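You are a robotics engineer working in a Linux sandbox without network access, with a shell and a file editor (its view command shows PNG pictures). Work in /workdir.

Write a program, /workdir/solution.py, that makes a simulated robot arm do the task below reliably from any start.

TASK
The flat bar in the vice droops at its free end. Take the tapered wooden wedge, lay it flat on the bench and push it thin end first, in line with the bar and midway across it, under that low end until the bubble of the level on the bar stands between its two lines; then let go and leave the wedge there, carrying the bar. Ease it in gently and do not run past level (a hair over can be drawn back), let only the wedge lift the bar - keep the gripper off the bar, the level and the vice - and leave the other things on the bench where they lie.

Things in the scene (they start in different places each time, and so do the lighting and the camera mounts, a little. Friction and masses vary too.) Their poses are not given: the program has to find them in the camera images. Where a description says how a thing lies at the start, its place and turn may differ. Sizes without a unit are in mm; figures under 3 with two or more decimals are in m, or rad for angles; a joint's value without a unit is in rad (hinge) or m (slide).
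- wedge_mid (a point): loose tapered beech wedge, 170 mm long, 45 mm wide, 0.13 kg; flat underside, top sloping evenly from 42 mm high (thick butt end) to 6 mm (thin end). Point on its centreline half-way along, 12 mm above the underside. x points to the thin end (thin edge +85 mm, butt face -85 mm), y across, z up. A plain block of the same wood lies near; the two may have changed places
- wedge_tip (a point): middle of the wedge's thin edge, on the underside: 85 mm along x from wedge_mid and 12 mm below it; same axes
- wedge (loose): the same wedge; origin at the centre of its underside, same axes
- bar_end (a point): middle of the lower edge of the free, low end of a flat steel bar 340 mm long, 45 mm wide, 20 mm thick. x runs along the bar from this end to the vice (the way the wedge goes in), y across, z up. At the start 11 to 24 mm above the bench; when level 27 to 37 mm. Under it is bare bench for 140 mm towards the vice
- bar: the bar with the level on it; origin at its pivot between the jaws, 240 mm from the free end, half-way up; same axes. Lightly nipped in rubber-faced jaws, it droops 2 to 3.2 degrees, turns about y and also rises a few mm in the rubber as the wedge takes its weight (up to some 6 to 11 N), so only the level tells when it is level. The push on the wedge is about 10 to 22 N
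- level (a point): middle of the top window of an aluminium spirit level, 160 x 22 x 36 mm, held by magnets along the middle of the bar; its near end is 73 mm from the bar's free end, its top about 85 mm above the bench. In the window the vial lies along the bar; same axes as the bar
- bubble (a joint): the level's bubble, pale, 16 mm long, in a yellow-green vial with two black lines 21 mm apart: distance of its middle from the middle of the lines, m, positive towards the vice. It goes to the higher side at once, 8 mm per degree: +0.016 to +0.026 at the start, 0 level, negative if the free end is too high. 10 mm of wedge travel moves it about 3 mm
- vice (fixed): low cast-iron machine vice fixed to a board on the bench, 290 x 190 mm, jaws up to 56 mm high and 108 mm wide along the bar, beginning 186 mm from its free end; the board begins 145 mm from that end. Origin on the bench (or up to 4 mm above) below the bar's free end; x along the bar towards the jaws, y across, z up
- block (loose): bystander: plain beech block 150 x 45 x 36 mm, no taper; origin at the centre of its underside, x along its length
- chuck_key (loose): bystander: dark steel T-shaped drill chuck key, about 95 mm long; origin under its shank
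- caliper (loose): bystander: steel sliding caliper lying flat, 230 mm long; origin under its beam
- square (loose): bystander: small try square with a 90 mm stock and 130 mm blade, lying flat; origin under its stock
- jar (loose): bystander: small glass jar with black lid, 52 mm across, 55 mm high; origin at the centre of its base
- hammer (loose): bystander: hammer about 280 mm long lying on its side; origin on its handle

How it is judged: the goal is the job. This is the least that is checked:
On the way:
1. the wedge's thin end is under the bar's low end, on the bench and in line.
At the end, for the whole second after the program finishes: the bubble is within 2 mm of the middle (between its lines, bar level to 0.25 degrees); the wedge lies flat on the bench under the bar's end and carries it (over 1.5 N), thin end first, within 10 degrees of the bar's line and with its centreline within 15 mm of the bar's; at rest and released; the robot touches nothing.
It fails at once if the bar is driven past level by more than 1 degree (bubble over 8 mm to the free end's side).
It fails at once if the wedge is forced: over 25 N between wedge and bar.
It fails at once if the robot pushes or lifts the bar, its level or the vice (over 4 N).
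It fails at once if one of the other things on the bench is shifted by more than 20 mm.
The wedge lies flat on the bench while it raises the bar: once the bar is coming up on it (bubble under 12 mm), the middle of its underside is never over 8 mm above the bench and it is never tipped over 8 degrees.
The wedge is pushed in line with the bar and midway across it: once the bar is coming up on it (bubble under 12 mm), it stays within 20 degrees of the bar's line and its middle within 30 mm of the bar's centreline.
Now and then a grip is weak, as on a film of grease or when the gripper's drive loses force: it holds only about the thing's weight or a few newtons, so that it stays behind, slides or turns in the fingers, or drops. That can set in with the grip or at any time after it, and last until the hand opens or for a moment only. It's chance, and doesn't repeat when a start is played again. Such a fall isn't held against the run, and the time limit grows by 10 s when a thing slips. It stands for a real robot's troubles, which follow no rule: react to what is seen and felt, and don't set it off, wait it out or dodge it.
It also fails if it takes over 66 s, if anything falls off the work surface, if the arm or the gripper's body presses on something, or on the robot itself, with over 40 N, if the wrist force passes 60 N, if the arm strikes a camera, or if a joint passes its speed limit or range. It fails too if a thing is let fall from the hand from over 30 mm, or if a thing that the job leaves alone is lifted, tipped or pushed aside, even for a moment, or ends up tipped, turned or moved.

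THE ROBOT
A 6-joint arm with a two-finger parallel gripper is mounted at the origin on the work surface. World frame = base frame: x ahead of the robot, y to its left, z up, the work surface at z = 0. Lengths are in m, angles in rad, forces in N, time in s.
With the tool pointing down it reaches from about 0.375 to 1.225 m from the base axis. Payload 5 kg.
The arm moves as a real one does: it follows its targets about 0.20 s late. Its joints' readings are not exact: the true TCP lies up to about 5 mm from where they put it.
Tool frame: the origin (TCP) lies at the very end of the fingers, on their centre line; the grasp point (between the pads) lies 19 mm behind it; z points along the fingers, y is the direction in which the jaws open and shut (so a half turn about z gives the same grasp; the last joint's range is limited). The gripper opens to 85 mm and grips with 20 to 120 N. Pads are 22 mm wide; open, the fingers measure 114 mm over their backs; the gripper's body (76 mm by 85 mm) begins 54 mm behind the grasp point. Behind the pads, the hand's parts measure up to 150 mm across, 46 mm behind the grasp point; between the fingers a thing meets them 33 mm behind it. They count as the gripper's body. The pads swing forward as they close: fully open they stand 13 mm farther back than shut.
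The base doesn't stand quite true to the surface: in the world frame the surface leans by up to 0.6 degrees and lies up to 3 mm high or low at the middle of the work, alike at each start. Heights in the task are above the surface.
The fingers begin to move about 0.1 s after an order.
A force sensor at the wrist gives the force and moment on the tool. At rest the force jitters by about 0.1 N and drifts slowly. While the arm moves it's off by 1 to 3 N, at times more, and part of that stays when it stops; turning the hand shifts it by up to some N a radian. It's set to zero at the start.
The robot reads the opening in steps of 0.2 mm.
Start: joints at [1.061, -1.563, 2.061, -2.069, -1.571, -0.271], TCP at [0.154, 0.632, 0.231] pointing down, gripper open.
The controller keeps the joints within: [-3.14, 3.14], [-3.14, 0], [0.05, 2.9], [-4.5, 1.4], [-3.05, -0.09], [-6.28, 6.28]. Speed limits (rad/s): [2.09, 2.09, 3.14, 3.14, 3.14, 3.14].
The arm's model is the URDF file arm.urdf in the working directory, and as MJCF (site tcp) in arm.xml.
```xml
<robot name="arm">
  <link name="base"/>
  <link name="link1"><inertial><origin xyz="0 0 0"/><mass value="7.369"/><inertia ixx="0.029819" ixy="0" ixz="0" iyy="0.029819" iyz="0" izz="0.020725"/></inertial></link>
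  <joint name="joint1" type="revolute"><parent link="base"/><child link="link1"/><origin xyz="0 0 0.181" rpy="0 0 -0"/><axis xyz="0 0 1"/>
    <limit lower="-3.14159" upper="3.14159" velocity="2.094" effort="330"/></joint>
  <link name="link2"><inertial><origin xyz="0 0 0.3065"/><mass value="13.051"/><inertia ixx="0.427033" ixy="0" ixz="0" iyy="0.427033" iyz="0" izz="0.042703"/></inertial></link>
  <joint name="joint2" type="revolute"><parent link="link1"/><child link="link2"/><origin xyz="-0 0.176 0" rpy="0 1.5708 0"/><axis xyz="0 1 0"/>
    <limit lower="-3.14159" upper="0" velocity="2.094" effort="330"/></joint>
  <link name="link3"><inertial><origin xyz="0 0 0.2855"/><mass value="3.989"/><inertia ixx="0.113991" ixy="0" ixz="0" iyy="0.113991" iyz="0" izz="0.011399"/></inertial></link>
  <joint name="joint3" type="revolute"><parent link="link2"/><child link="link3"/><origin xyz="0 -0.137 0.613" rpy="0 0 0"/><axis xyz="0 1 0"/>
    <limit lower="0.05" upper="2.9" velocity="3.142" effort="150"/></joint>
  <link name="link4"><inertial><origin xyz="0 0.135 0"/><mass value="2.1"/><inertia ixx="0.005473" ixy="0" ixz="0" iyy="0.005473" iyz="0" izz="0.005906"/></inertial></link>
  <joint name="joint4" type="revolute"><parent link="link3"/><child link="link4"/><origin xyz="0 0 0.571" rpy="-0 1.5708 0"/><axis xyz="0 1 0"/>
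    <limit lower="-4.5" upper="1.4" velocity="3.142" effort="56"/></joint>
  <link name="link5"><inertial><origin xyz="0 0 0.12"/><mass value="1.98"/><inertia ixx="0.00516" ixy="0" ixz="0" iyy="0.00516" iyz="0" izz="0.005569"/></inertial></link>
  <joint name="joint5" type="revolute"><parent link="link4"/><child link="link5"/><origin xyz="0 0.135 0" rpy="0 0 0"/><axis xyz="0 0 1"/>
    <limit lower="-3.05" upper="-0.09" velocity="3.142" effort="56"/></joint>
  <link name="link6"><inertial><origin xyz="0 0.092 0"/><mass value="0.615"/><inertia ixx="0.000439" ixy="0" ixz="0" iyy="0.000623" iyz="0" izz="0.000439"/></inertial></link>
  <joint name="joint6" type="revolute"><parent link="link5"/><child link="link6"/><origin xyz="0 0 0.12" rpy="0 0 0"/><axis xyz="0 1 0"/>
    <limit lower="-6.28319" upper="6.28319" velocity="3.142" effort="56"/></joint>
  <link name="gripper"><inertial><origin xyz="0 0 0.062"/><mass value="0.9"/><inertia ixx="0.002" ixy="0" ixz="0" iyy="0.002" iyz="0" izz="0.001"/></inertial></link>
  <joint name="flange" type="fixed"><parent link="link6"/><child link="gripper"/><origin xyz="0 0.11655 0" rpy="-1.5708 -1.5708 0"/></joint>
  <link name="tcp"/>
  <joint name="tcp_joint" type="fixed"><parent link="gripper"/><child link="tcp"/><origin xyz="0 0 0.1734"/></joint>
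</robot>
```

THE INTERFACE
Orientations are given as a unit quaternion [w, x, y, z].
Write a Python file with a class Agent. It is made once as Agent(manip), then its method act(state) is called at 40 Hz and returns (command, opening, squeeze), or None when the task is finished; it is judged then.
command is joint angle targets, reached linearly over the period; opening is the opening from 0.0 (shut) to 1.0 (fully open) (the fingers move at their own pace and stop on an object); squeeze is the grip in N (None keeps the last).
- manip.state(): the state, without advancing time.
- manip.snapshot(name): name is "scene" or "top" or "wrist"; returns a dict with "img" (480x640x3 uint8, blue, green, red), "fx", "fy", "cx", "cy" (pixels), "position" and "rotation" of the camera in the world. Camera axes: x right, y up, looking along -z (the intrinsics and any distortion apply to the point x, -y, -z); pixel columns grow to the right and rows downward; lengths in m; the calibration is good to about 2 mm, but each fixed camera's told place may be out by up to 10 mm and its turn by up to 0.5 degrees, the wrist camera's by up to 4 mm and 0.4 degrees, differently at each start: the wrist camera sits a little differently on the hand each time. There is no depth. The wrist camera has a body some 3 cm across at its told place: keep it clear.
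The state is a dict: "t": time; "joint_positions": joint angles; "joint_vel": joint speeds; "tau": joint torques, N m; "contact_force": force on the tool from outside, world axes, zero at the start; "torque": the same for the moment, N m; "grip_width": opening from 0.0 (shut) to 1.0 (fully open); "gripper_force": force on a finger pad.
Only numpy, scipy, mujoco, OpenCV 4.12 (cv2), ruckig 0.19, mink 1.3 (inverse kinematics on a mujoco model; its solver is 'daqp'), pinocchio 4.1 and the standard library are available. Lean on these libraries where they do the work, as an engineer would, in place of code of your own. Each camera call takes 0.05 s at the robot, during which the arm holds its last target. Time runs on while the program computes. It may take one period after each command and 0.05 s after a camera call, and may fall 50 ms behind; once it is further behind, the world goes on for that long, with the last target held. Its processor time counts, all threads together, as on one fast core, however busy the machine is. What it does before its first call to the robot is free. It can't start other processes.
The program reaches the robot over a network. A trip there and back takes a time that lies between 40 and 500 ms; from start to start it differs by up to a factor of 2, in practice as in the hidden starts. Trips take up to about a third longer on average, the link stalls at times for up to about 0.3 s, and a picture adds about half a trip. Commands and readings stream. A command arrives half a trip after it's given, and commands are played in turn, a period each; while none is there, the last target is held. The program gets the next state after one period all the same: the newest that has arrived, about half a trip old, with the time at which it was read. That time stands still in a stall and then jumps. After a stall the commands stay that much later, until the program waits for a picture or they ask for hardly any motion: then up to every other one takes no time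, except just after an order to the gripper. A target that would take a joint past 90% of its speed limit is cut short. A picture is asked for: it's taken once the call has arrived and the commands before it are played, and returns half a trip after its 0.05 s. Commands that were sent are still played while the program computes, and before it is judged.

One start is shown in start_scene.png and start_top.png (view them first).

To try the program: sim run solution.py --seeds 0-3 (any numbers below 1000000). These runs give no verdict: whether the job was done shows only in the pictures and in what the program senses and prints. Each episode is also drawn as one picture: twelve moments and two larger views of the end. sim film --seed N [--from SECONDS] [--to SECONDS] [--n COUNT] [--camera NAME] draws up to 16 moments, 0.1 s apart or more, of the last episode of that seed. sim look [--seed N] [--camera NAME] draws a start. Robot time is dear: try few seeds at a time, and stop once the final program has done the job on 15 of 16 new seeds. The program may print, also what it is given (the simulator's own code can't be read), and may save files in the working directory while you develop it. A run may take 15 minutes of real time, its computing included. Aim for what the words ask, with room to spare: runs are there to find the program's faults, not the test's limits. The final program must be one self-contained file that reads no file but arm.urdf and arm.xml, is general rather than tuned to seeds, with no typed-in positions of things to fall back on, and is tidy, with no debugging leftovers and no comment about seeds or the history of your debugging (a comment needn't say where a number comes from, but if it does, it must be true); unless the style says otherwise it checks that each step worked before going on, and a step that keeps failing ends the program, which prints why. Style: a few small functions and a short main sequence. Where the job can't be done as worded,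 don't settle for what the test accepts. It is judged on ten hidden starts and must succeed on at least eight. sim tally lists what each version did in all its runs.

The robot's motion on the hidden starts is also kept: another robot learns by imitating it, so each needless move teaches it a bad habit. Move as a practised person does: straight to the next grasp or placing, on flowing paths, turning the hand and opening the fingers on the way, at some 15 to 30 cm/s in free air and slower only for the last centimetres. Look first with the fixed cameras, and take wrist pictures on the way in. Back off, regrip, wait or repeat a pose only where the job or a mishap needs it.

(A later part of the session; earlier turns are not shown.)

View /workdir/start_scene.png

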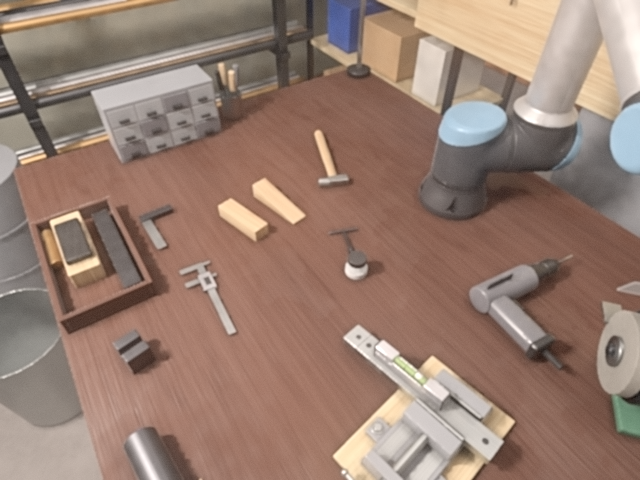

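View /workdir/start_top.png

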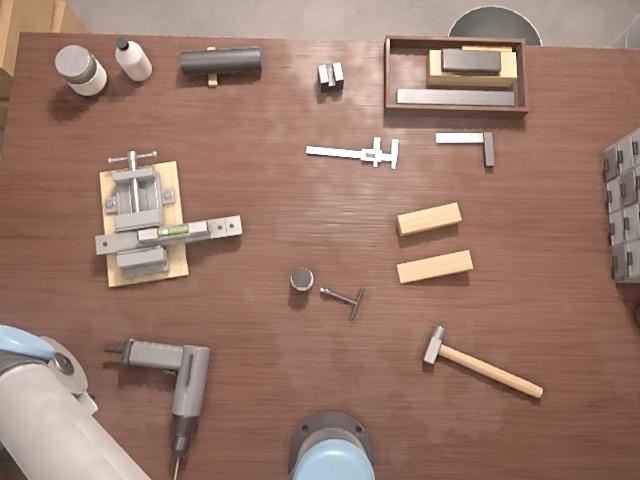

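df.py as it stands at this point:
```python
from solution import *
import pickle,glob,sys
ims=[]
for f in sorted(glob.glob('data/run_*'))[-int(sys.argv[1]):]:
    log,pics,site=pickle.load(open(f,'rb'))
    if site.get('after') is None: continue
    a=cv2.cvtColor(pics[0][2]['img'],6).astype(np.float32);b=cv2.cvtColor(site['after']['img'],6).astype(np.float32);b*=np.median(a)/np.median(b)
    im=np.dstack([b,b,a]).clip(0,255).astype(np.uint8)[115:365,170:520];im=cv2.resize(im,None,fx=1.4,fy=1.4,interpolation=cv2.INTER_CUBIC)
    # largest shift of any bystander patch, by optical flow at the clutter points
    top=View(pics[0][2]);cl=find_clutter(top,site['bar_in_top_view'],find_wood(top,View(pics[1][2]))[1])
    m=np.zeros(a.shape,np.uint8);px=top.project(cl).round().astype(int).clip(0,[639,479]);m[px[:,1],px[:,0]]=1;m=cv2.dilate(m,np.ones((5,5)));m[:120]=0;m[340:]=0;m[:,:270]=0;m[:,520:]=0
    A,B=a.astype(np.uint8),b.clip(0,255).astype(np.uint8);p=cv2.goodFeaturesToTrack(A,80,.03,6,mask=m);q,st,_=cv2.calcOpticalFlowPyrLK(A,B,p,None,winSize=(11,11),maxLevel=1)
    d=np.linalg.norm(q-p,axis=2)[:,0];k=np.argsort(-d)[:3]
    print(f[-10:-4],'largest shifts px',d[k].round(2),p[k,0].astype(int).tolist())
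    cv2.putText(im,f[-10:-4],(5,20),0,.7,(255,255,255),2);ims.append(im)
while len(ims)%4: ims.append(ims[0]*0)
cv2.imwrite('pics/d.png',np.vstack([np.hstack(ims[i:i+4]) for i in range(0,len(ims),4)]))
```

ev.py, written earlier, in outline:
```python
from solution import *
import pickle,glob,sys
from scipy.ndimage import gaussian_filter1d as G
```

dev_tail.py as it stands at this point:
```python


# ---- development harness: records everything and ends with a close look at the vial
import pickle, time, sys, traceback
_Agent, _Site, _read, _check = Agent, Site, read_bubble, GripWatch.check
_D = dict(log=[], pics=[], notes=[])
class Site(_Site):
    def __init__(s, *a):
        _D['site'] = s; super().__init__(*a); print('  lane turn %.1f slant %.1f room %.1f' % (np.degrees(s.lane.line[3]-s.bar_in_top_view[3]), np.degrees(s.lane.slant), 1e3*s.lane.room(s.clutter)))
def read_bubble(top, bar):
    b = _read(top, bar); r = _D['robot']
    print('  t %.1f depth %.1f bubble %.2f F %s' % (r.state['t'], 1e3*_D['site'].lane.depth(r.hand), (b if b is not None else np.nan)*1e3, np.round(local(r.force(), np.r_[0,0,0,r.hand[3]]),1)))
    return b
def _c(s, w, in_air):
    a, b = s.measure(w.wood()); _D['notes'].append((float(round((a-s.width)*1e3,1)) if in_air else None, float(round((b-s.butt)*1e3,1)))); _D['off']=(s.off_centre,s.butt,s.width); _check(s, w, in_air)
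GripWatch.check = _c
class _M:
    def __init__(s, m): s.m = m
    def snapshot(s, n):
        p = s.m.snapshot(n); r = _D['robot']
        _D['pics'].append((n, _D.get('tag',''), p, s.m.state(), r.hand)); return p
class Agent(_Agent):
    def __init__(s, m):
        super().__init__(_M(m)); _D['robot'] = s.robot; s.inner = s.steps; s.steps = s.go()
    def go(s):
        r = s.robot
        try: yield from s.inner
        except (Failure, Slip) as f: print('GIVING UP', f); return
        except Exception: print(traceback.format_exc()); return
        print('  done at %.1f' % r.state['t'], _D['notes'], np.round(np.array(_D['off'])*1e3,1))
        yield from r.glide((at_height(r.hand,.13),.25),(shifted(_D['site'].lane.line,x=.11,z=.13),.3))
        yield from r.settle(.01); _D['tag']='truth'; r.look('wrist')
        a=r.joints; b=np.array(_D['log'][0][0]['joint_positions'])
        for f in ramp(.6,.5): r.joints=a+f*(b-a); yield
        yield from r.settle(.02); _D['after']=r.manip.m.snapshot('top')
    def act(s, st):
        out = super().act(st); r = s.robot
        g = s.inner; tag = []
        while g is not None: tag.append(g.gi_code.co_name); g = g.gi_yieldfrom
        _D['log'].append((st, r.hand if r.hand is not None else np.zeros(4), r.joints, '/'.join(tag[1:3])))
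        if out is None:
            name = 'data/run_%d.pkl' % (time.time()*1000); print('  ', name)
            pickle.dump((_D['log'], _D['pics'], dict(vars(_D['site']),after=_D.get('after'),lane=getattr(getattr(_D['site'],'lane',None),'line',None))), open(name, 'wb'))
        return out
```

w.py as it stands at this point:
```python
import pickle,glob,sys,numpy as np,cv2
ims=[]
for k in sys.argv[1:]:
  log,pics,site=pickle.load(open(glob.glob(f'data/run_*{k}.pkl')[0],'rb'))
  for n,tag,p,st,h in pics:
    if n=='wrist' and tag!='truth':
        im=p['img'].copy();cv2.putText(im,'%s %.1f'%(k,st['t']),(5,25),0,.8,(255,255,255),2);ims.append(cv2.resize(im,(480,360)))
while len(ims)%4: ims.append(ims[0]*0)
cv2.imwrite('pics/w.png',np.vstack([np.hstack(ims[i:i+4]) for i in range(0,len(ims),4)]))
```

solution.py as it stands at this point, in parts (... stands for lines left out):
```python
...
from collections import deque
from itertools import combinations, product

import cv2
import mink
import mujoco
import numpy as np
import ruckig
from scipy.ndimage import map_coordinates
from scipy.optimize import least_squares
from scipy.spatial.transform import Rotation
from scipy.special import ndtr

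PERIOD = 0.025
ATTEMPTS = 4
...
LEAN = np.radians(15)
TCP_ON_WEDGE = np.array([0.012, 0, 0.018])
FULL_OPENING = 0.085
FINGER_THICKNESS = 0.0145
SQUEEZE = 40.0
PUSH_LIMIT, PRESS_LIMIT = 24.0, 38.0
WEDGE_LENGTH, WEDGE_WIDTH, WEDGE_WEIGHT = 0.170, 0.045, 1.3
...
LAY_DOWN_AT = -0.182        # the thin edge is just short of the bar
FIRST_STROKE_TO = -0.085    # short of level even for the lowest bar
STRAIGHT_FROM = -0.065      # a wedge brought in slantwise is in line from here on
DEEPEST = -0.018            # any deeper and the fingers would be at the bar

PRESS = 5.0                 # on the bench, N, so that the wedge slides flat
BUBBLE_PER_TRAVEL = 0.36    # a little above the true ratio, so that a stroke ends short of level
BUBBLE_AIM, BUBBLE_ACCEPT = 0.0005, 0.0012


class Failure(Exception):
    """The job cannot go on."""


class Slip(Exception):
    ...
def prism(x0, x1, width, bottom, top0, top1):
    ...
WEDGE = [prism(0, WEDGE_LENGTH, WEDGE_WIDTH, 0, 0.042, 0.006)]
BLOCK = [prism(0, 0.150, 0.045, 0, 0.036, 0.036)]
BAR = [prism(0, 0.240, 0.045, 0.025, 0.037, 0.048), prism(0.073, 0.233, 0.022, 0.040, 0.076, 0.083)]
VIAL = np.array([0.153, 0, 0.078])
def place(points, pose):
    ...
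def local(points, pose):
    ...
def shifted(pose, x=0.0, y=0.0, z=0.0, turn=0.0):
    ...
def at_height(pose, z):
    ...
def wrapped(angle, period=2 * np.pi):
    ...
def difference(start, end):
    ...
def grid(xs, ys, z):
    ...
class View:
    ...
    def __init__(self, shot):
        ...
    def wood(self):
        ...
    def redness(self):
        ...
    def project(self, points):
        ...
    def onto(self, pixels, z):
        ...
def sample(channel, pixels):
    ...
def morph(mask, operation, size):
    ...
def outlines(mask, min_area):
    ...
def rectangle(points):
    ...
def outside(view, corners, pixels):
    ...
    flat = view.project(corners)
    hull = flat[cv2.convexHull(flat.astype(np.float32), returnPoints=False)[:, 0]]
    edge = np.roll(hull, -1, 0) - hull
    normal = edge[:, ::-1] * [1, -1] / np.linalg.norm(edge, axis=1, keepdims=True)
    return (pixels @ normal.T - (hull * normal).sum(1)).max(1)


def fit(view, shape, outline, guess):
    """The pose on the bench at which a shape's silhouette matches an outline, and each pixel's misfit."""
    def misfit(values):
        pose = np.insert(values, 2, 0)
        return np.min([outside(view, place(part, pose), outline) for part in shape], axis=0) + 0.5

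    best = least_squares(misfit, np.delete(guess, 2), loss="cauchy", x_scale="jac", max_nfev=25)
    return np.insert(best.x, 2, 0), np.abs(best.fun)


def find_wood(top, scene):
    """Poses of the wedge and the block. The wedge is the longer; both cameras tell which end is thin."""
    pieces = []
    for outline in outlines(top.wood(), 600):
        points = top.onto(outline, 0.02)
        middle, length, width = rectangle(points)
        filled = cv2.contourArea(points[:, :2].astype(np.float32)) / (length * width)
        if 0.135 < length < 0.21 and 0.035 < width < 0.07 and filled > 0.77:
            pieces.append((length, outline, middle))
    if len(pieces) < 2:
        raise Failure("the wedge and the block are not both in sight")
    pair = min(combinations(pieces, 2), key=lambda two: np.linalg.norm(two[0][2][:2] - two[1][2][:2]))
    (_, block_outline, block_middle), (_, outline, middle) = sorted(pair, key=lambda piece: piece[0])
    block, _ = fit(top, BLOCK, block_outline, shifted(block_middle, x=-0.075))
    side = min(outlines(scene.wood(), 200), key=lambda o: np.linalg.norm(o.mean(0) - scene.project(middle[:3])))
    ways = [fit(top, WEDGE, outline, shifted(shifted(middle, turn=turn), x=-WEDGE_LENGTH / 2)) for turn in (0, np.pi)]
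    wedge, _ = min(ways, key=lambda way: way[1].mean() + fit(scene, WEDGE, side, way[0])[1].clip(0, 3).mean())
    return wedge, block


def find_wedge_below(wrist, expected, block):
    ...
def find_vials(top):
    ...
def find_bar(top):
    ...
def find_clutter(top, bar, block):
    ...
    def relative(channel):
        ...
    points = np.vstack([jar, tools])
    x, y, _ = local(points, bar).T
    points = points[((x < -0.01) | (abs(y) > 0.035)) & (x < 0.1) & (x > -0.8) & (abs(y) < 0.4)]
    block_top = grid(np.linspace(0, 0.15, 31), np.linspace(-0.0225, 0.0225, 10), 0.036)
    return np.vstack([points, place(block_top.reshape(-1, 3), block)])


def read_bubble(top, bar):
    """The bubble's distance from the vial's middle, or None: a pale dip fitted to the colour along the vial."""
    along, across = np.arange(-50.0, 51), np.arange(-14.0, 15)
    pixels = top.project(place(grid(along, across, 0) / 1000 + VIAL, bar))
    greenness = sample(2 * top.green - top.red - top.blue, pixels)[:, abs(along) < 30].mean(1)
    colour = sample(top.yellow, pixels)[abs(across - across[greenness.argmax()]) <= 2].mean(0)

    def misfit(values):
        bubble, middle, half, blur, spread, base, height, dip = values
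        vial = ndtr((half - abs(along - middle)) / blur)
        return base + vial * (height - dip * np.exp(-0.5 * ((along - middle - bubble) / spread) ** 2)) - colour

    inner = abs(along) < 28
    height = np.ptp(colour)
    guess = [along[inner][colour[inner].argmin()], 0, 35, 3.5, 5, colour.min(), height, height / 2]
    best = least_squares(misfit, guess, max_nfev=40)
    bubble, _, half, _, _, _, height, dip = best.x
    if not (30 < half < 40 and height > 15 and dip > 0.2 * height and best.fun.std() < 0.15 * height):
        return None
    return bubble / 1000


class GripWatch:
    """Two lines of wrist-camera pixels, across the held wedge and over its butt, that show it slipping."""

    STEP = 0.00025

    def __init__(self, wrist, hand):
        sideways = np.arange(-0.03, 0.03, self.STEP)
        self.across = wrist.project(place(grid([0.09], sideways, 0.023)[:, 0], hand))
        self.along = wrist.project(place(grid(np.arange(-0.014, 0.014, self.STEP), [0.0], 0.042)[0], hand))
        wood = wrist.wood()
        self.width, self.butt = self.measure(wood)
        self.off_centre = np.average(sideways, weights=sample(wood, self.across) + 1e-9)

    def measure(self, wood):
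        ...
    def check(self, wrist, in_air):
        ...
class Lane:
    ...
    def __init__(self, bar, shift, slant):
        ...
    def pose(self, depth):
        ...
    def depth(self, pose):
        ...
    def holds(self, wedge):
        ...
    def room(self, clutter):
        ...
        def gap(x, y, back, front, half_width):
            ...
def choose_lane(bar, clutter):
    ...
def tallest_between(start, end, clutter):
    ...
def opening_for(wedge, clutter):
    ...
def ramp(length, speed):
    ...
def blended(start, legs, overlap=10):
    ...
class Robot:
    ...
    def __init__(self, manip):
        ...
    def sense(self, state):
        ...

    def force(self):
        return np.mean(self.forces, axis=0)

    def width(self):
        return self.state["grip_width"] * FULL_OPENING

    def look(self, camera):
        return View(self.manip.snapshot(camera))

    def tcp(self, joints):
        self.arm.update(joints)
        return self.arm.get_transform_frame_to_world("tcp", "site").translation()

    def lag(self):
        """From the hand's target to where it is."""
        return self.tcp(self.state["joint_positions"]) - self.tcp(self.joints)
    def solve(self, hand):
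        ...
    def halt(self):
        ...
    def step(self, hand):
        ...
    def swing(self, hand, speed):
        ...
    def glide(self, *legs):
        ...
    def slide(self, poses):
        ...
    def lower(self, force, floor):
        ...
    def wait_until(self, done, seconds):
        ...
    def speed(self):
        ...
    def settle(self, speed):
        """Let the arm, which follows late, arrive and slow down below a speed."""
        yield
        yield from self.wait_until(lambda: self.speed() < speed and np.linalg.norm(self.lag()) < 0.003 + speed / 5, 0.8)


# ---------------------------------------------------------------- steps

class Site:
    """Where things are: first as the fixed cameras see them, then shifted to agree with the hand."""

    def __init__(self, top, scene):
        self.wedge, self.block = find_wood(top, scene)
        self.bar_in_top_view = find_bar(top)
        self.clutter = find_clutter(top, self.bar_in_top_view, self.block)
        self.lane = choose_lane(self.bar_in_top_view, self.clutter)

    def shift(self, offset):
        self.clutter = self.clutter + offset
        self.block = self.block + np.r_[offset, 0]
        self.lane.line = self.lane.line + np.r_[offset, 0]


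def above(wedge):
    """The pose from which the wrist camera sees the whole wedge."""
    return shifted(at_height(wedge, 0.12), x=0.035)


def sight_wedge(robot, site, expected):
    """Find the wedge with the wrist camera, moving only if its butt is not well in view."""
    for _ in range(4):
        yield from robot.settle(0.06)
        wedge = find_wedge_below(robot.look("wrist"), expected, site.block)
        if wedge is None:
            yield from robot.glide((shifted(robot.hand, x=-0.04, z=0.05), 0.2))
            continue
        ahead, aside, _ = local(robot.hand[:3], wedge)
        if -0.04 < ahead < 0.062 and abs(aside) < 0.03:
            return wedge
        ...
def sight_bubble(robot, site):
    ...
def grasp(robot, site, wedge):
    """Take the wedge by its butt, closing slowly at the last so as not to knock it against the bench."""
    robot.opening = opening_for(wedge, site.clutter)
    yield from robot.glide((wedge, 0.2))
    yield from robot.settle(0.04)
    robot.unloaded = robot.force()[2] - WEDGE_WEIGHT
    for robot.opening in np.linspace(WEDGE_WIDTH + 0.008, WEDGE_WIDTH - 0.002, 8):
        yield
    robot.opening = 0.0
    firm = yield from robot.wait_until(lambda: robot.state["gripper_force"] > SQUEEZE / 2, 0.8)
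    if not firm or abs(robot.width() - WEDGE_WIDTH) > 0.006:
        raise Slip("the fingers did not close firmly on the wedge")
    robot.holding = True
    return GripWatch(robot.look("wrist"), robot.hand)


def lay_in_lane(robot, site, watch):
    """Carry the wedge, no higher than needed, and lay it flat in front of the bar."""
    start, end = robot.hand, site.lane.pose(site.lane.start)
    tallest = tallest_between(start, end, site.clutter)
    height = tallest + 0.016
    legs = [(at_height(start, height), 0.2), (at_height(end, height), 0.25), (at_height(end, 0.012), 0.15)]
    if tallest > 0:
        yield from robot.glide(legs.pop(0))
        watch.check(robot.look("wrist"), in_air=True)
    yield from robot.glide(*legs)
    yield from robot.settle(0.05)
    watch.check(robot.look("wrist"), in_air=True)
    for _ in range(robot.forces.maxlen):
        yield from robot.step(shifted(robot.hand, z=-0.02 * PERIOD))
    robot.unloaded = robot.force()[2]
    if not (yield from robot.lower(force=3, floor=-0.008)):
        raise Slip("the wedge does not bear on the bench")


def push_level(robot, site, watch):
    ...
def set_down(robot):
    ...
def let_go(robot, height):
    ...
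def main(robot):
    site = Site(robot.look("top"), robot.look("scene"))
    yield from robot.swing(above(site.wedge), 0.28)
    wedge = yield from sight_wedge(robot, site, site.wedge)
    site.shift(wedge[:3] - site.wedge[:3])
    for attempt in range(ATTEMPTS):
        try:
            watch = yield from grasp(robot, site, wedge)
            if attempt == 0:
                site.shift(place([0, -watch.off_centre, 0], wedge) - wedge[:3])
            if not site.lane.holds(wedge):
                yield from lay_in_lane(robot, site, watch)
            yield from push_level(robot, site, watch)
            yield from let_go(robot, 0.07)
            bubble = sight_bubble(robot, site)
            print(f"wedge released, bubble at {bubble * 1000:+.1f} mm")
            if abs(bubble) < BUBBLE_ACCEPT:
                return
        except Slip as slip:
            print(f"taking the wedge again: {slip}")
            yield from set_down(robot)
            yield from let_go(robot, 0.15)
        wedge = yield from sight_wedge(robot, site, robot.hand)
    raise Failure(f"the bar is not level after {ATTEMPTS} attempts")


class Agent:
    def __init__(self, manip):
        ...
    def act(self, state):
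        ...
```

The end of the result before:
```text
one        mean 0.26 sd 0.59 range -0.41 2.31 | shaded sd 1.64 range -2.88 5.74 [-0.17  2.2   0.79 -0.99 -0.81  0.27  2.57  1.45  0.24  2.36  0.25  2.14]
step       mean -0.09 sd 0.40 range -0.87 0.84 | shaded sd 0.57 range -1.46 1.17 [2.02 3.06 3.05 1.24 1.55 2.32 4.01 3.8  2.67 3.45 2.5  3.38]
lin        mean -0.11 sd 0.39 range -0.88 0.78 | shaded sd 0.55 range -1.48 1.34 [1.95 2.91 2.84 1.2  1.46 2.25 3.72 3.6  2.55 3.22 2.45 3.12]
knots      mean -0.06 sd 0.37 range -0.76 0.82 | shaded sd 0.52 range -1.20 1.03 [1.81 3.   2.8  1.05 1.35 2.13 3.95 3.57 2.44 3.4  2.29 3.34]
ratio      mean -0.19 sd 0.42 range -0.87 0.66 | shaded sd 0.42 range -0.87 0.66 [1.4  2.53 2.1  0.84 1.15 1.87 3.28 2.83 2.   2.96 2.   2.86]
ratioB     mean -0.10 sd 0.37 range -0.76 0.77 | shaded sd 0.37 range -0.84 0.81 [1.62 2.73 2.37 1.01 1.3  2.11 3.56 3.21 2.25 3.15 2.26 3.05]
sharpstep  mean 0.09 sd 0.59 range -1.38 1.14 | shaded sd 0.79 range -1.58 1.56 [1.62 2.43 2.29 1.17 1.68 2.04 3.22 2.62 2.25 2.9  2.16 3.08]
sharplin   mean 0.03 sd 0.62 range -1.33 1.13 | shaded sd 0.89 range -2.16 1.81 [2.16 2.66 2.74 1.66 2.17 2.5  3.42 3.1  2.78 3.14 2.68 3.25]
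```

```bash
cd /workdir; python - <<'E'
s=open('solution.py').read()
def rep(a,b):
    global s
    assert s.count(a)==1,a
    s=s.replace(a,b)
def sect(a,b,new):
    global s
    i=s.index(a);j=s.index(b,i);s=s[:i]+new+s[j:]
rep("import map_coordinates","import gaussian_filter1d, map_coordinates")
sect("def read_bubble","class GripWatch",'''def read_bubble(top, bar):
    """The bubble's distance from the vial's middle, or None.

    It is fitted as a pale dip in the colour along the vial. The arm may shade part of the vial, so the
    colour is taken relative to the brightness and may differ on the bubble's two sides.
    """
    along, across = np.arange(-50.0, 51), np.arange(-14.0, 15)      # mm
    pixels = top.project(place(grid(along, across, 0) / 1000 + VIAL, bar))
    greenness = sample(2 * top.green - top.red - top.blue, pixels)[:, abs(along) < 30].mean(1)
    pixels = pixels[abs(across - across[greenness.argmax()]) <= 2]
    colour = sample(top.yellow, pixels).mean(0) / gaussian_filter1d(sample(top.green, pixels).mean(0) + 1, 4)
    colour = (colour - colour.min()) / max(np.ptp(colour), 0.05)

    def misfit(values):
        bubble, middle, half, blur, spread, dip, base, near, far = values
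        x = along - middle
        vial = ndtr((half - abs(x)) / blur) * (near + (far - near) * ndtr((x - bubble) / 5))
        return base + vial * (1 - dip * np.exp(-0.5 * ((x - bubble) / spread) ** 2)) - colour

    inner = abs(along) < 25
    best = least_squares(misfit, [along[inner][colour[inner].argmin()], 0, 35, 4.5, 6, 0.7, 0, 1, 1], max_nfev=40)
    bubble, _, half, _, _, dip = best.x[:6]
    return bubble / 1000 if 29 < half < 41 and dip > 0.3 and best.fun.std() < 0.1 else None


''')
sect("def fit(view","def find_wood",'''def fit(view, shape, outline, guess):
    """The pose, at the guess's height, at which a shape's silhouette matches an outline, and each pixel's misfit."""
    def misfit(values):
        pose = np.insert(values, 2, guess[2])
        return np.min([outside(view, place(part, pose), outline) for part in shape], axis=0) + 0.5

    best = least_squares(misfit, np.delete(guess, 2), loss="cauchy", x_scale="jac", max_nfev=25)
    return np.insert(best.x, 2, guess[2]), np.abs(best.fun)


def wood_near(view, point):
    """Outline of the piece of wood nearest a point."""
    pixel = tuple(view.project(point))
    return max(outlines(view.wood(), 200), key=lambda outline: cv2.pointPolygonTest(outline, pixel, True))


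''')
sect("    side = min(","    ways = ","    side = wood_near(scene, place([0, 0, 0.02], middle))\n")
rep('''        wood = wrist.wood()
        self.width, self.butt = self.measure(wood)
        self.off_centre = np.average(sideways, weights=sample(wood, self.across) + 1e-9)
''','''        self.width, self.butt = self.measure(wrist.wood())
''')
rep('''        sideways = np.arange(-0.03, 0.03, self.STEP)
        self.across = wrist.project(place(grid([0.09], sideways, 0.023)[:, 0], hand))''','''        self.across = wrist.project(place(grid([0.09], np.arange(-0.03, 0.03, self.STEP), 0.023)[:, 0], hand))''')
sect("class Site","def above",'''class Site:
    """Where things are: as the top camera sees them, plus the offset from its view to the hand's readings."""

    def __init__(self, top, scene):
        self.wedge, self.block = find_wood(top, scene)
        self.bar_in_top_view = find_bar(top)
        self.clutter = find_clutter(top, self.bar_in_top_view, self.block)
        self.lane = choose_lane(self.bar_in_top_view, self.clutter)
        self.offset = np.zeros(4)

    def shift(self, by):
        by = np.array([by[0], by[1], 0, 0])
        self.offset, self.block, self.lane.line = self.offset + by, self.block + by, self.lane.line + by
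        self.clutter = self.clutter + by[:3]

    def align(self, top, hand):
        """Renew the offset from the held wedge, whose thin half the top camera sees next to the bar."""
        expected, thin_half = hand - self.offset, [0.12, 0, 0.015]
        seen, misfit = fit(top, WEDGE, wood_near(top, place(thin_half, expected)), expected)
        error = place(thin_half, expected) - place(thin_half, seen)
        if np.mean(misfit < 1.5) > 0.6 and np.linalg.norm(error) < 0.012:
            self.shift(error)


''')
sect("    for _ in range(robot.forces.maxlen)","    robot.unloaded = robot.force()[2]\n    if not",'''    site.align(robot.look("top"), robot.hand + np.r_[robot.lag(), 0])
    yield from robot.glide((at_height(site.lane.pose(site.lane.start), 0.007), 0.03))
''')
rep('''            if attempt == 0:
                site.shift(place([0, -watch.off_centre, 0], wedge) - wedge[:3])
''','')
rep("for attempt in range(ATTEMPTS)","for _ in range(ATTEMPTS)")
rep("site.shift(wedge[:3] - site.wedge[:3])","site.shift(wedge - site.wedge)")
rep("6e-5","9e-5")
rep("0.0005, 0.0012","0.0005, 0.0011")
rep('''    def look(self, camera):
        return View(self.manip.snapshot(camera))
''','''    def look(self, camera):
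        view = View(self.manip.snapshot(camera))
        self.state = self.manip.state()
        return view
''')
open('solution.py','w').write(s)
t=open('dev_tail.py').read().replace("(s.off_centre,s.butt,s.width)","(s.butt,s.width)").replace("    def snapshot(s, n):","    def state(s): return s.m.state()\n    def snapshot(s, n):").replace("def read_bubble(top","""    def align(s, top, hand):
        o = s.offset.copy(); super().align(top, hand); print('  align', np.round(1e3*local((s.offset-o)[:3], np.r_[0,0,0,hand[3]]),1))
def read_bubble(top""")
open('dev_tail.py','w').write(t)
E
python t8.py | grep -v turn; python ev.py 30 | cut -c1-75 | awk '{print $1,$3,$7,$8,$10}' | column -c 200
python - <<'E'
from solution import *
import pickle,glob
for f in sorted(glob.glob('data/run_*')):
    log,pics,site=pickle.load(open(f,'rb'))
    try: s=Site(View(pics[0][2]),View(pics[1][2]));print(np.round(np.abs(difference(s.wedge,site['wedge'])).max(),3),end=' ')
    except Failure as e: print('blocked',end=' ')
E
python w.py 939908 946705
cat solution.py dev_tail.py > dev.py; sim run dev.py --seeds 206,143,223,136 | grep -v drawn; python ev.py 4; python df.py 4
```

View /workdir/pics/w.png

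View /workdir/pics/e.png

```text
looks/top_274.png bubble None
148 9 ['102', '123', '135', '202', '239', '259', '264', '267', '295']
0.018 0.001 0.0 0.001 0.006 0.004 0.011 0.009 0.005 0.004 0.003 0.005 0.0 0.0 0.0 0.0 0.0 0.0 blocked 0.0 0.0 seed 206: ran (24.83 s, 0.22 s of it while the program computed)
  peaks (forces smoothed over 0.04 s; joint_speed as a share of its limit): {'wrist_N': 16.26, 'joint_speed': 0.43}
  printed:
      lane turn 7.0 slant 24.0 room 2.0
      align [-0.3 -4.2  0. ]
      t 15.0 depth -85.0 bubble 13.75 F [-3.   0.2  1.8]
      t 16.6 depth -46.8 bubble 3.15 F [-5.9 -0.   2.8]
      t 17.9 depth -38.1 bubble 0.42 F [-7.2 -0.   3.6]
      t 19.0 depth -53.1 bubble 0.67 F [ 0.  -0.2  0.7]
    wedge released, bubble at +0.7 mm
      done at 19.0 [(-0.5, -0.1), (0.2, 0.4), (None, 0.4), (None, 0.3), (None, 0.4)] [12.6 44.8]
       data/run_1799216152186.pkl
seed 143: ran (33.43 s, 0.12 s of it while the program computed)
  peaks (forces smoothed over 0.04 s; joint_speed as a share of its limit): {'wrist_N': 20.76, 'joint_speed': 0.37}
  printed:
      lane turn 5.3 slant -0.0 room 7.9
      align [-1.  -0.2  0. ]
      t 14.9 depth -85.0 bubble 10.76 F [-4.4  0.3  3.4]
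      t 16.5 depth -55.1 bubble 1.42 F [-6.9  0.1  3.6]
      t 17.3 depth -51.2 bubble 0.11 F [-7.4  0.2  3.8]
      t 18.5 depth -66.2 bubble 1.30 F [-0.1  0.3  0.6]
    wedge released, bubble at +1.3 mm
      t 20.5 depth -51.8 bubble 1.12 F [-0.7  5.2 15.5]
      t 21.2 depth -48.7 bubble -0.85 F [-6.9 -0.2  1. ]
      t 21.9 depth -51.0 bubble -0.72 F [ 3.  -1.2  3.4]
      t 22.5 depth -53.1 bubble -0.23 F [3.7 0.3 6.1]
      t 23.6 depth -68.1 bubble 1.33 F [-0.2 -0.1  0.9]
    wedge released, bubble at +1.3 mm
      t 25.8 depth -53.1 bubble 1.23 F [-1.   5.  14.3]
      t 26.5 depth -49.7 bubble -0.43 F [-6.5 -0.1  0.2]
      t 27.7 depth -64.7 bubble 0.40 F [0.1 0.2 0.6]
    wedge released, bubble at +0.4 mm
      done at 27.7 [(0.0, 0.0), (0.3, 0.3), (None, 0.3), (None, 0.3), (None, 0.3), (None, 0.0), (None, 0.0), (None, -0.3), (None, -0.3), (None, -0.1), (None, 0.0)] [12.8  0. ]
       data/run_1799216170534.pkl
seed 223: ran (24.36 s, 0.12 s of it while the program computed)
  peaks (forces smoothed over 0.04 s; joint_speed as a share of its limit): {'wrist_N': 16.91, 'joint_speed': 0.49}
  printed:
      lane turn 0.0 slant 24.0 room 7.7
      align [-2.1 -0.1  0. ]
      t 14.7 depth -85.0 bubble 13.11 F [-3.2  0.2  2.5]
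      t 16.4 depth -48.6 bubble 2.27 F [-6.1  0.2  3.5]
      t 17.4 depth -42.3 bubble 0.22 F [-6.9  0.1  3.4]
      t 18.6 depth -57.3 bubble 0.04 F [-0.3 -0.1  0.9]
    wedge released, bubble at +0.0 mm
      done at 18.6 [(0.2, 0.0), (None, 0.2), (None, 0.3), (None, 0.3)] [13.4 44.5]
       data/run_1799216150077.pkl
seed 136: ran (24.98 s, 0.21 s of it while the program computed)
  peaks (forces smoothed over 0.04 s; joint_speed as a share of its limit): {'wrist_N': 16.56, 'joint_speed': 0.49}
  printed:
      lane turn 7.0 slant 24.0 room 8.3
      align [-2.9  0.5  0. ]
      t 15.5 depth -85.0 bubble 7.45 F [-4.5 -0.2  1.8]
      t 17.0 depth -64.3 bubble 1.91 F [-6.3 -0.   3.2]
      t 17.9 depth -59.0 bubble 0.20 F [-7.3  0.1  3.3]
      t 19.1 depth -74.0 bubble 0.64 F [0.  0.1 0.3]
    wedge released, bubble at +0.6 mm
      done at 19.1 [(0.0, 0.3), (-0.4, 0.5), (None, 0.6), (None, 0.5), (None, 0.6)] [12.6 45. ]
       data/run_1799216153368.pkl
4 run
150077 truth 0.00 (lines 21.0) top [0.22, 0.04] err 0.04 tan -0.19 0.21 Fmax 26 land z [ 0.  -0.7]
152186 truth -0.80 (lines 21.2) top [0.42, 0.67] err 1.47 tan -0.22 0.19 Fmax 25 land z [1.9 1.2]
153368 truth 0.00 (lines 20.8) top [0.2, 0.64] err 0.64 tan -0.16 0.16 Fmax 18 land z [ 0.2 -0.8]
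170534 truth -0.44 (lines 20.9) top [-0.43, 0.4] err 0.84 tan -0.24 0.15 Fmax 30 land z [0.9 0.3]
150077 largest shifts px [0.15 0.04 0.04] [[482, 146], [365, 261], [468, 174]]
152186 largest shifts px [2.3  1.65 0.66] [[367, 163], [348, 164], [477, 143]]
153368 largest shifts px [0.17 0.1  0.1 ] [[350, 132], [430, 323], [325, 285]]
170534 largest shifts px [7.7  0.89 0.83] [[328, 135], [325, 276], [444, 148]]
bash: column: command not found
```

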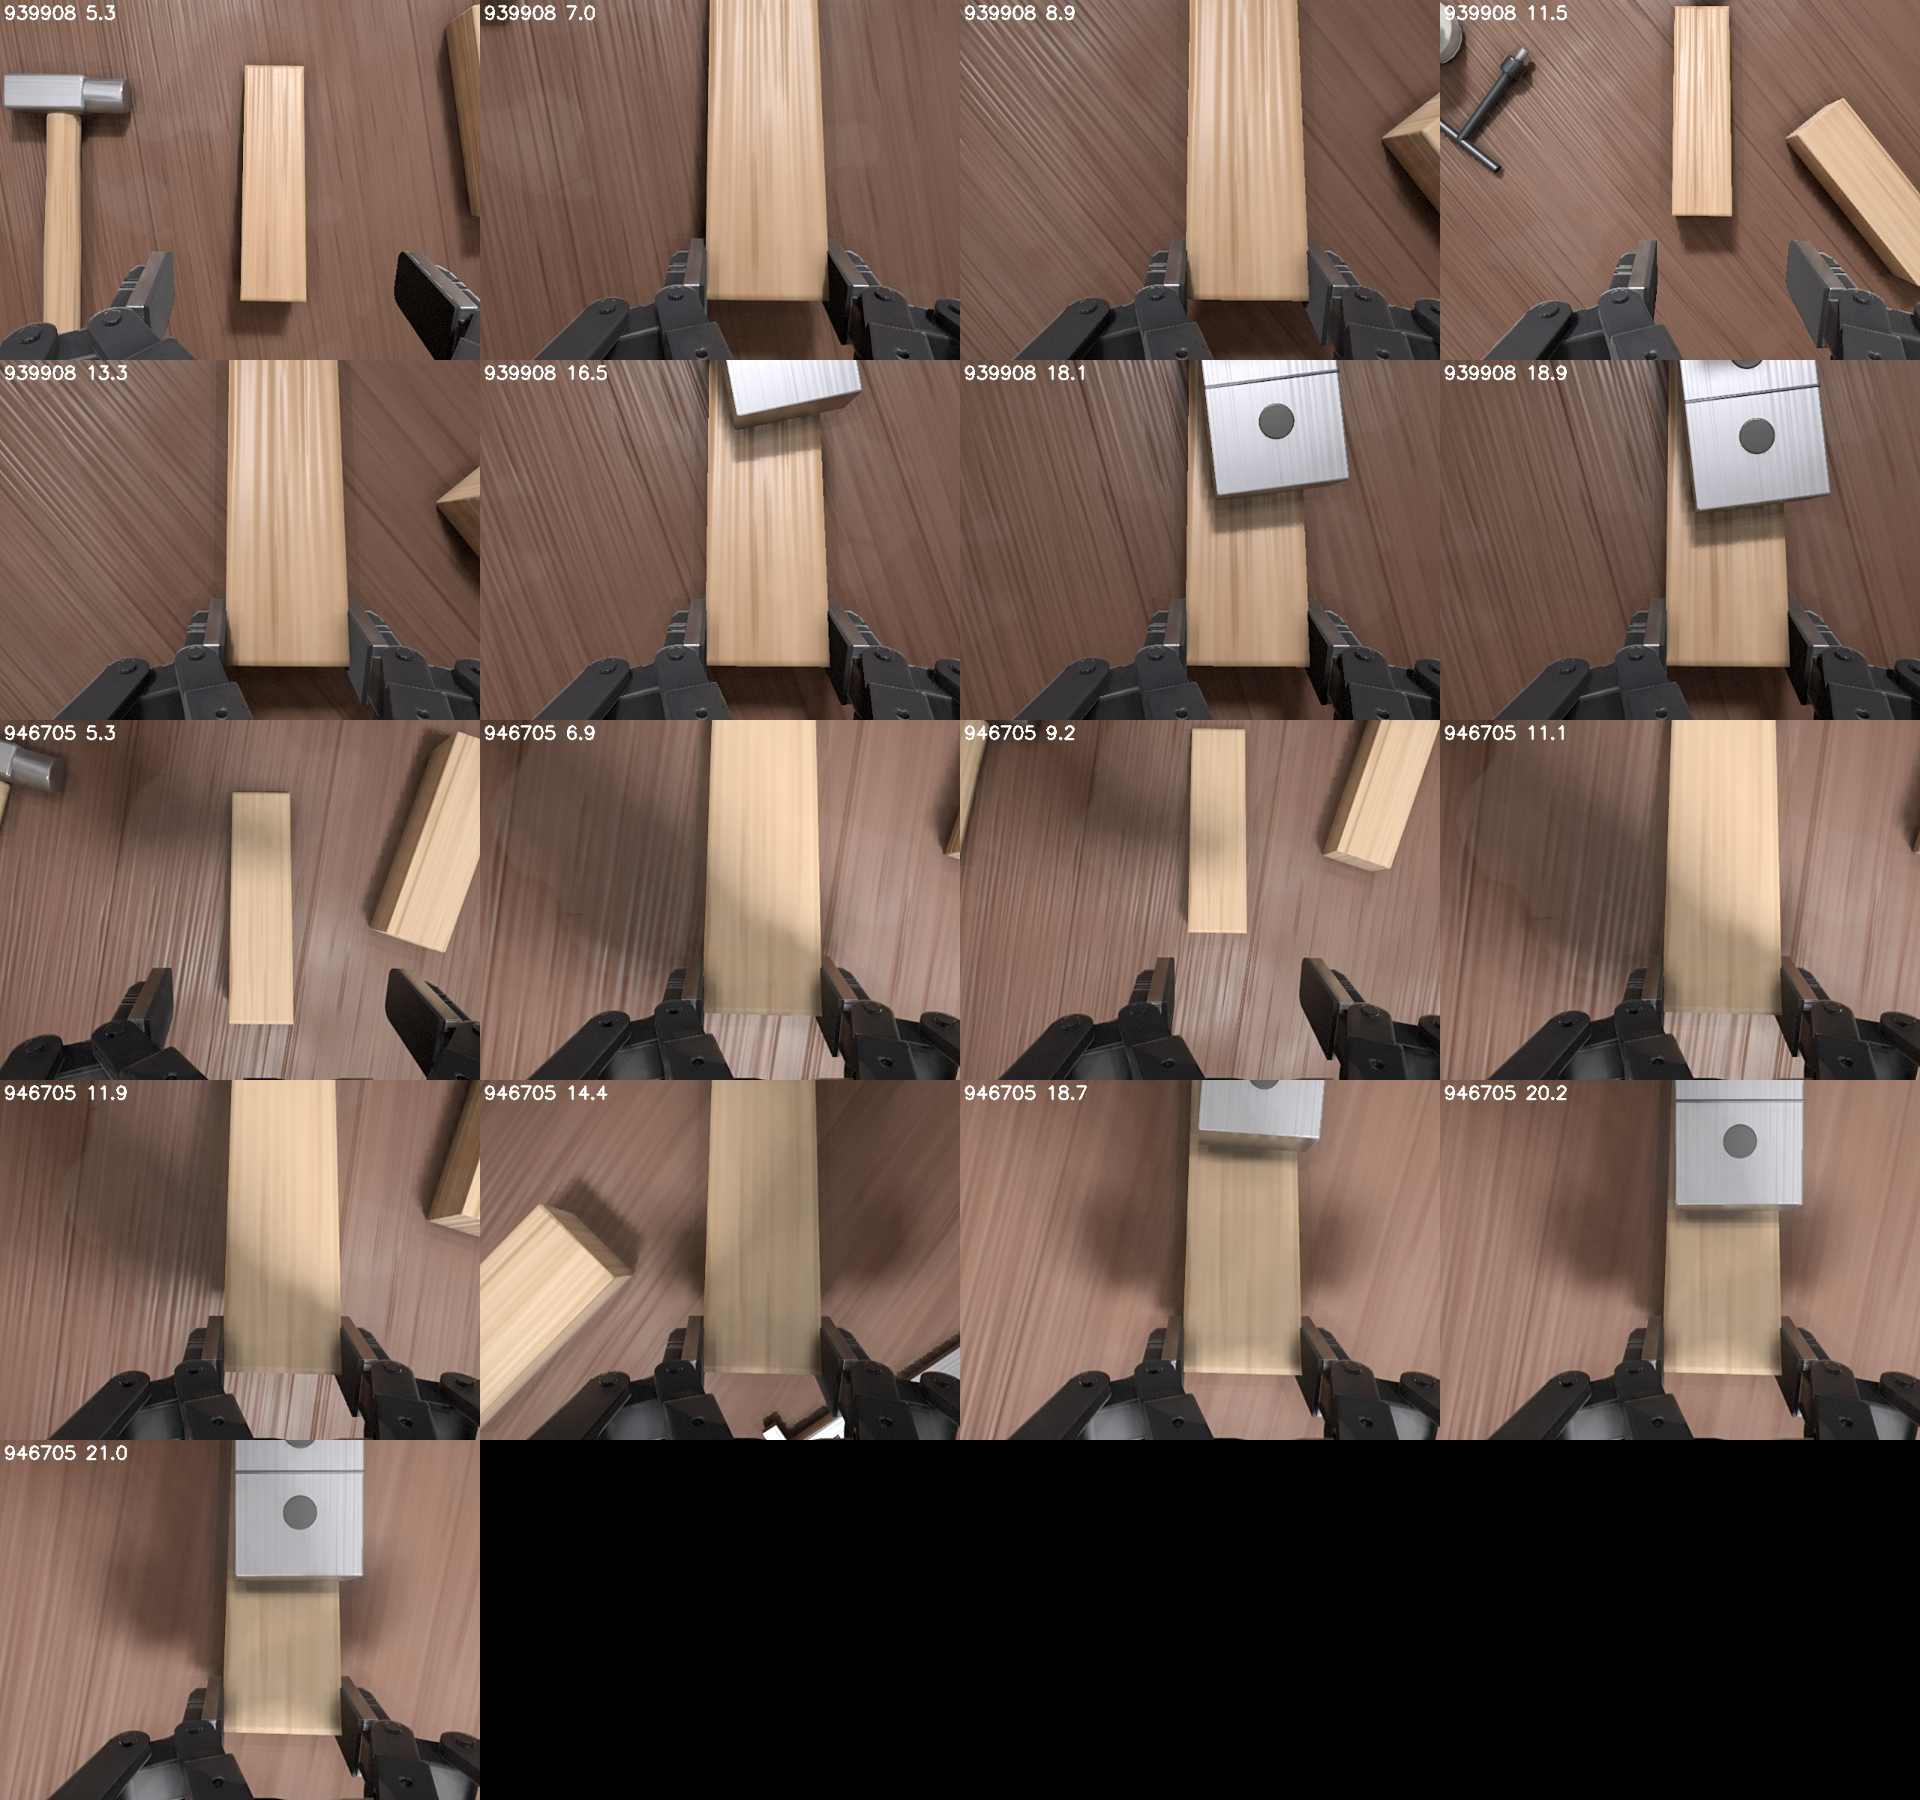

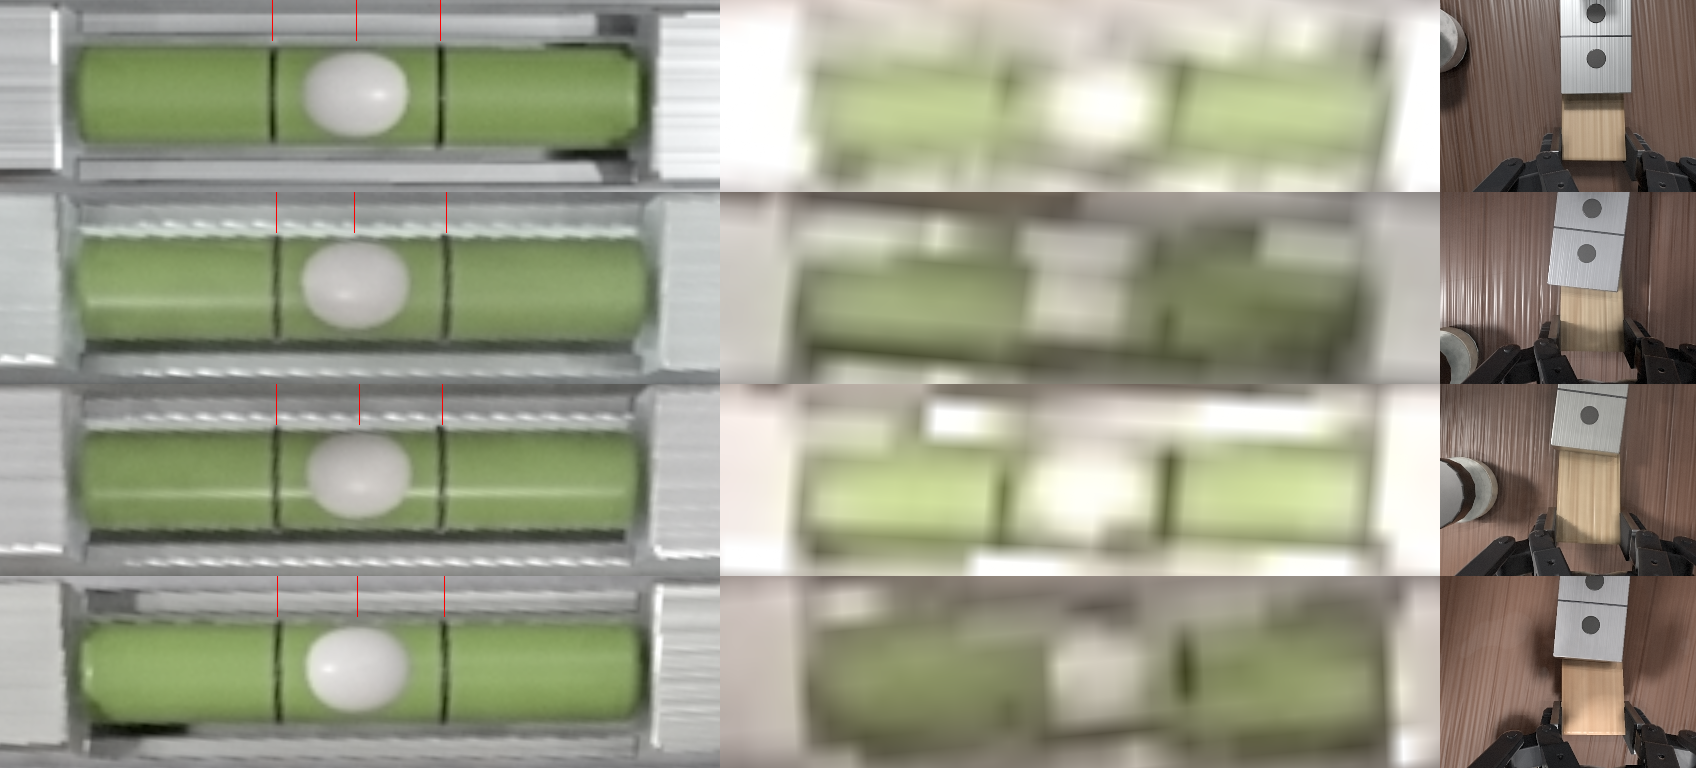

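```bash
cd /workdir; cat > est2.py <<'E'
from solution import *
import pickle,glob
from ev import truth
from scipy.ndimage import gaussian_filter1d as G, gaussian_filter as G2
np.set_printoptions(precision=2,suppress=True,linewidth=250)
along, across = np.arange(-50.0, 51), np.arange(-20.0, 21)
def patch(top,bar):
    px=top.project(place(grid(along,across,0)/1000+VIAL,bar));im=np.dstack([sample(c,px) for c in(top.blue,top.green,top.red)])
    g=(2*im[...,1]-im[...,0]-im[...,2])[:,abs(along)<30].mean(1)
    return im,across[g.argmax()]
def run(c,fix=None):
    c=(c-c.min())/np.ptp(c);inner=abs(along)<25
    def m(v):
        b,mid,half,blur,sp,dip,base,n,f=v;x=along-mid
        r=base+ndtr((half-abs(x))/blur)*(n+(f-n)*ndtr((x-b)/5))*(1-dip*np.exp(-.5*((x-b)/sp)**2))-c
        return r
    return least_squares(m,[along[inner][c[inner].argmin()],0,35,4.5,6,.7,0,1,1],max_nfev=40).x
def sharp(B,b0,w=10):
    k=abs(along-b0)<w
    r=least_squares(lambda v:(v[2]+v[4]*(along-b0)+v[3]*ndtr((v[1]-abs(along-v[0]))/1.8)-B)[k],[b0,6,B[k].min(),np.ptp(B[k]),0]);return r.x[0]
def ests(im,c):
    k=abs(across-c)<=2;s=im[k].mean(0);y=s[:,1]-s[:,0];o={};L=im@[.114,.587,.299]
    for n,col in dict(raw=y,r1=y/G(s[:,1],4),r2=y/G2(im[...,1],4)[k].mean(0),r3=y/G2(im[...,0],4)[k].mean(0),r4=y/G(s[:,0],4)).items():
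        v=run(col);o['mid_'+n]=v[1];o['bub_'+n]=v[0]+v[1]
    for n,col in dict(B=s[:,0],G=s[:,1],logB=np.log(s[:,0])).items(): o['bub_s'+n]=sharp(col,o['bub_raw'])
    B=s[:,0];k2=abs(along-o['bub_raw'])<10;w=(B-(B[k2].max()+np.percentile(B[abs(along)<25],30))/2).clip(0)*k2;o['bub_cen']=(w*along).sum()/w.sum()
    return o
D=[]
for f in sorted(glob.glob('data/run_*')):
    log,pics,site=pickle.load(open(f,'rb'));tops=[p[2] for p in pics if p[0]=='top']
    if pics[-1][1]!='truth': continue
    t=truth(pics[-1][2],site)[0]
    for p in tops[-2:]+([site['after']] if site.get('after') else []): D.append((f[-10:-4],t,patch(View(p),site['bar_in_top_view'])))
E=[ests(*s) for n,t,s in D];T=np.array([t for n,t,s in D]);A={k:np.array([e[k] for e in E]) for k in E[0]}
A['bub_avg']=(A['bub_raw']+A['bub_sB'])/2;A['bub_avg1']=(A['bub_r1']+A['bub_sB'])/2;A['bub_avg4']=(A['bub_r4']+A['bub_cen'])/2
print(len(D))
R=[]
for b in A:
  for m in A:
    if b[:3]=='bub' and m[:3]=='mid': e=A[b]-A[m]-T;R.append((e.std(),b,m,e))
for sd,b,m,e in sorted(R,key=lambda r:r[0])[:14]+[r for r in R if r[1][4:]==r[2][4:]]: print('%-9s %-8s mean %.2f sd %.2f range %.2f %.2f'%(b,m,e.mean(),sd,e.min(),e.max()),e[-12:])
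E
python est2.py
```

View /workdir/pics/d.png

```text
53
bub_avg4  mid_raw  mean 0.08 sd 0.41 range -0.75 0.94 [ 0.46  0.37  0.37  0.41  0.91  0.92  0.28  0.38 -0.31 -0.28  0.3  -0.01]
bub_avg4  mid_r2   mean 0.01 sd 0.44 range -0.83 1.06 [ 0.35  0.26  0.26  0.55  0.99  1.06  0.22  0.44 -0.31 -0.12  0.37  0.08]
bub_r1    mid_raw  mean 0.10 sd 0.44 range -0.62 1.46 [ 0.31  0.15  0.19  1.08  1.46  1.46  0.22  0.48 -0.35 -0.21  0.55  0.32]
bub_avg4  mid_r3   mean 0.01 sd 0.44 range -0.84 1.12 [ 0.35  0.26  0.25  0.57  1.05  1.12  0.15  0.34 -0.31 -0.11  0.41  0.07]
bub_r2    mid_raw  mean 0.08 sd 0.45 range -0.72 1.35 [ 0.32  0.12  0.19  0.97  1.35  1.33  0.19  0.4  -0.37 -0.07  0.76  0.36]
bub_r3    mid_raw  mean 0.06 sd 0.45 range -0.84 1.41 [ 0.23  0.04  0.09  1.01  1.41  1.37  0.11  0.35 -0.43 -0.07  0.77  0.43]
bub_avg4  mid_r1   mean 0.02 sd 0.45 range -0.87 0.98 [ 0.37  0.27  0.27  0.56  0.93  0.98  0.27  0.54 -0.28 -0.07  0.58  0.16]
bub_r4    mid_raw  mean 0.08 sd 0.45 range -0.65 1.56 [ 0.22  0.06  0.08  1.17  1.56  1.54  0.15  0.47 -0.38 -0.25  0.53  0.37]
bub_avg4  mid_r4   mean 0.02 sd 0.45 range -0.89 1.02 [ 0.36  0.27  0.26  0.6   0.98  1.02  0.22  0.46 -0.26 -0.05  0.67  0.16]
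bub_raw   mid_raw  mean 0.05 sd 0.48 range -0.87 1.15 [ 0.39  0.18  0.25  0.83  1.    1.15  0.35  0.73 -0.34  0.35  1.07  0.56]
bub_r1    mid_r2   mean 0.03 sd 0.49 range -0.78 1.60 [ 0.21  0.03  0.07  1.22  1.54  1.6   0.15  0.54 -0.35 -0.05  0.62  0.41]
bub_r2    mid_r2   mean 0.02 sd 0.50 range -0.92 1.47 [ 0.21  0.01  0.07  1.11  1.43  1.47  0.13  0.46 -0.37  0.09  0.84  0.45]
bub_r1    mid_r3   mean 0.03 sd 0.50 range -0.76 1.65 [ 0.2   0.03  0.06  1.23  1.6   1.65  0.09  0.43 -0.35 -0.03  0.66  0.4 ]
bub_r1    mid_r1   mean 0.04 sd 0.50 range -0.76 1.52 [ 0.22  0.04  0.08  1.23  1.47  1.52  0.2   0.63 -0.32  0.01  0.84  0.49]
bub_raw   mid_raw  mean 0.05 sd 0.48 range -0.87 1.15 [ 0.39  0.18  0.25  0.83  1.    1.15  0.35  0.73 -0.34  0.35  1.07  0.56]
bub_r1    mid_r1   mean 0.04 sd 0.50 range -0.76 1.52 [ 0.22  0.04  0.08  1.23  1.47  1.52  0.2   0.63 -0.32  0.01  0.84  0.49]
bub_r2    mid_r2   mean 0.02 sd 0.50 range -0.92 1.47 [ 0.21  0.01  0.07  1.11  1.43  1.47  0.13  0.46 -0.37  0.09  0.84  0.45]
bub_r3    mid_r3   mean -0.01 sd 0.52 range -1.07 1.56 [ 0.11 -0.07 -0.04  1.16  1.55  1.56 -0.02  0.31 -0.43  0.1   0.88  0.51]
bub_r4    mid_r4   mean 0.03 sd 0.53 range -0.79 1.64 [ 0.13 -0.04 -0.03  1.35  1.63  1.64  0.09  0.55 -0.33 -0.01  0.9   0.54]
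```

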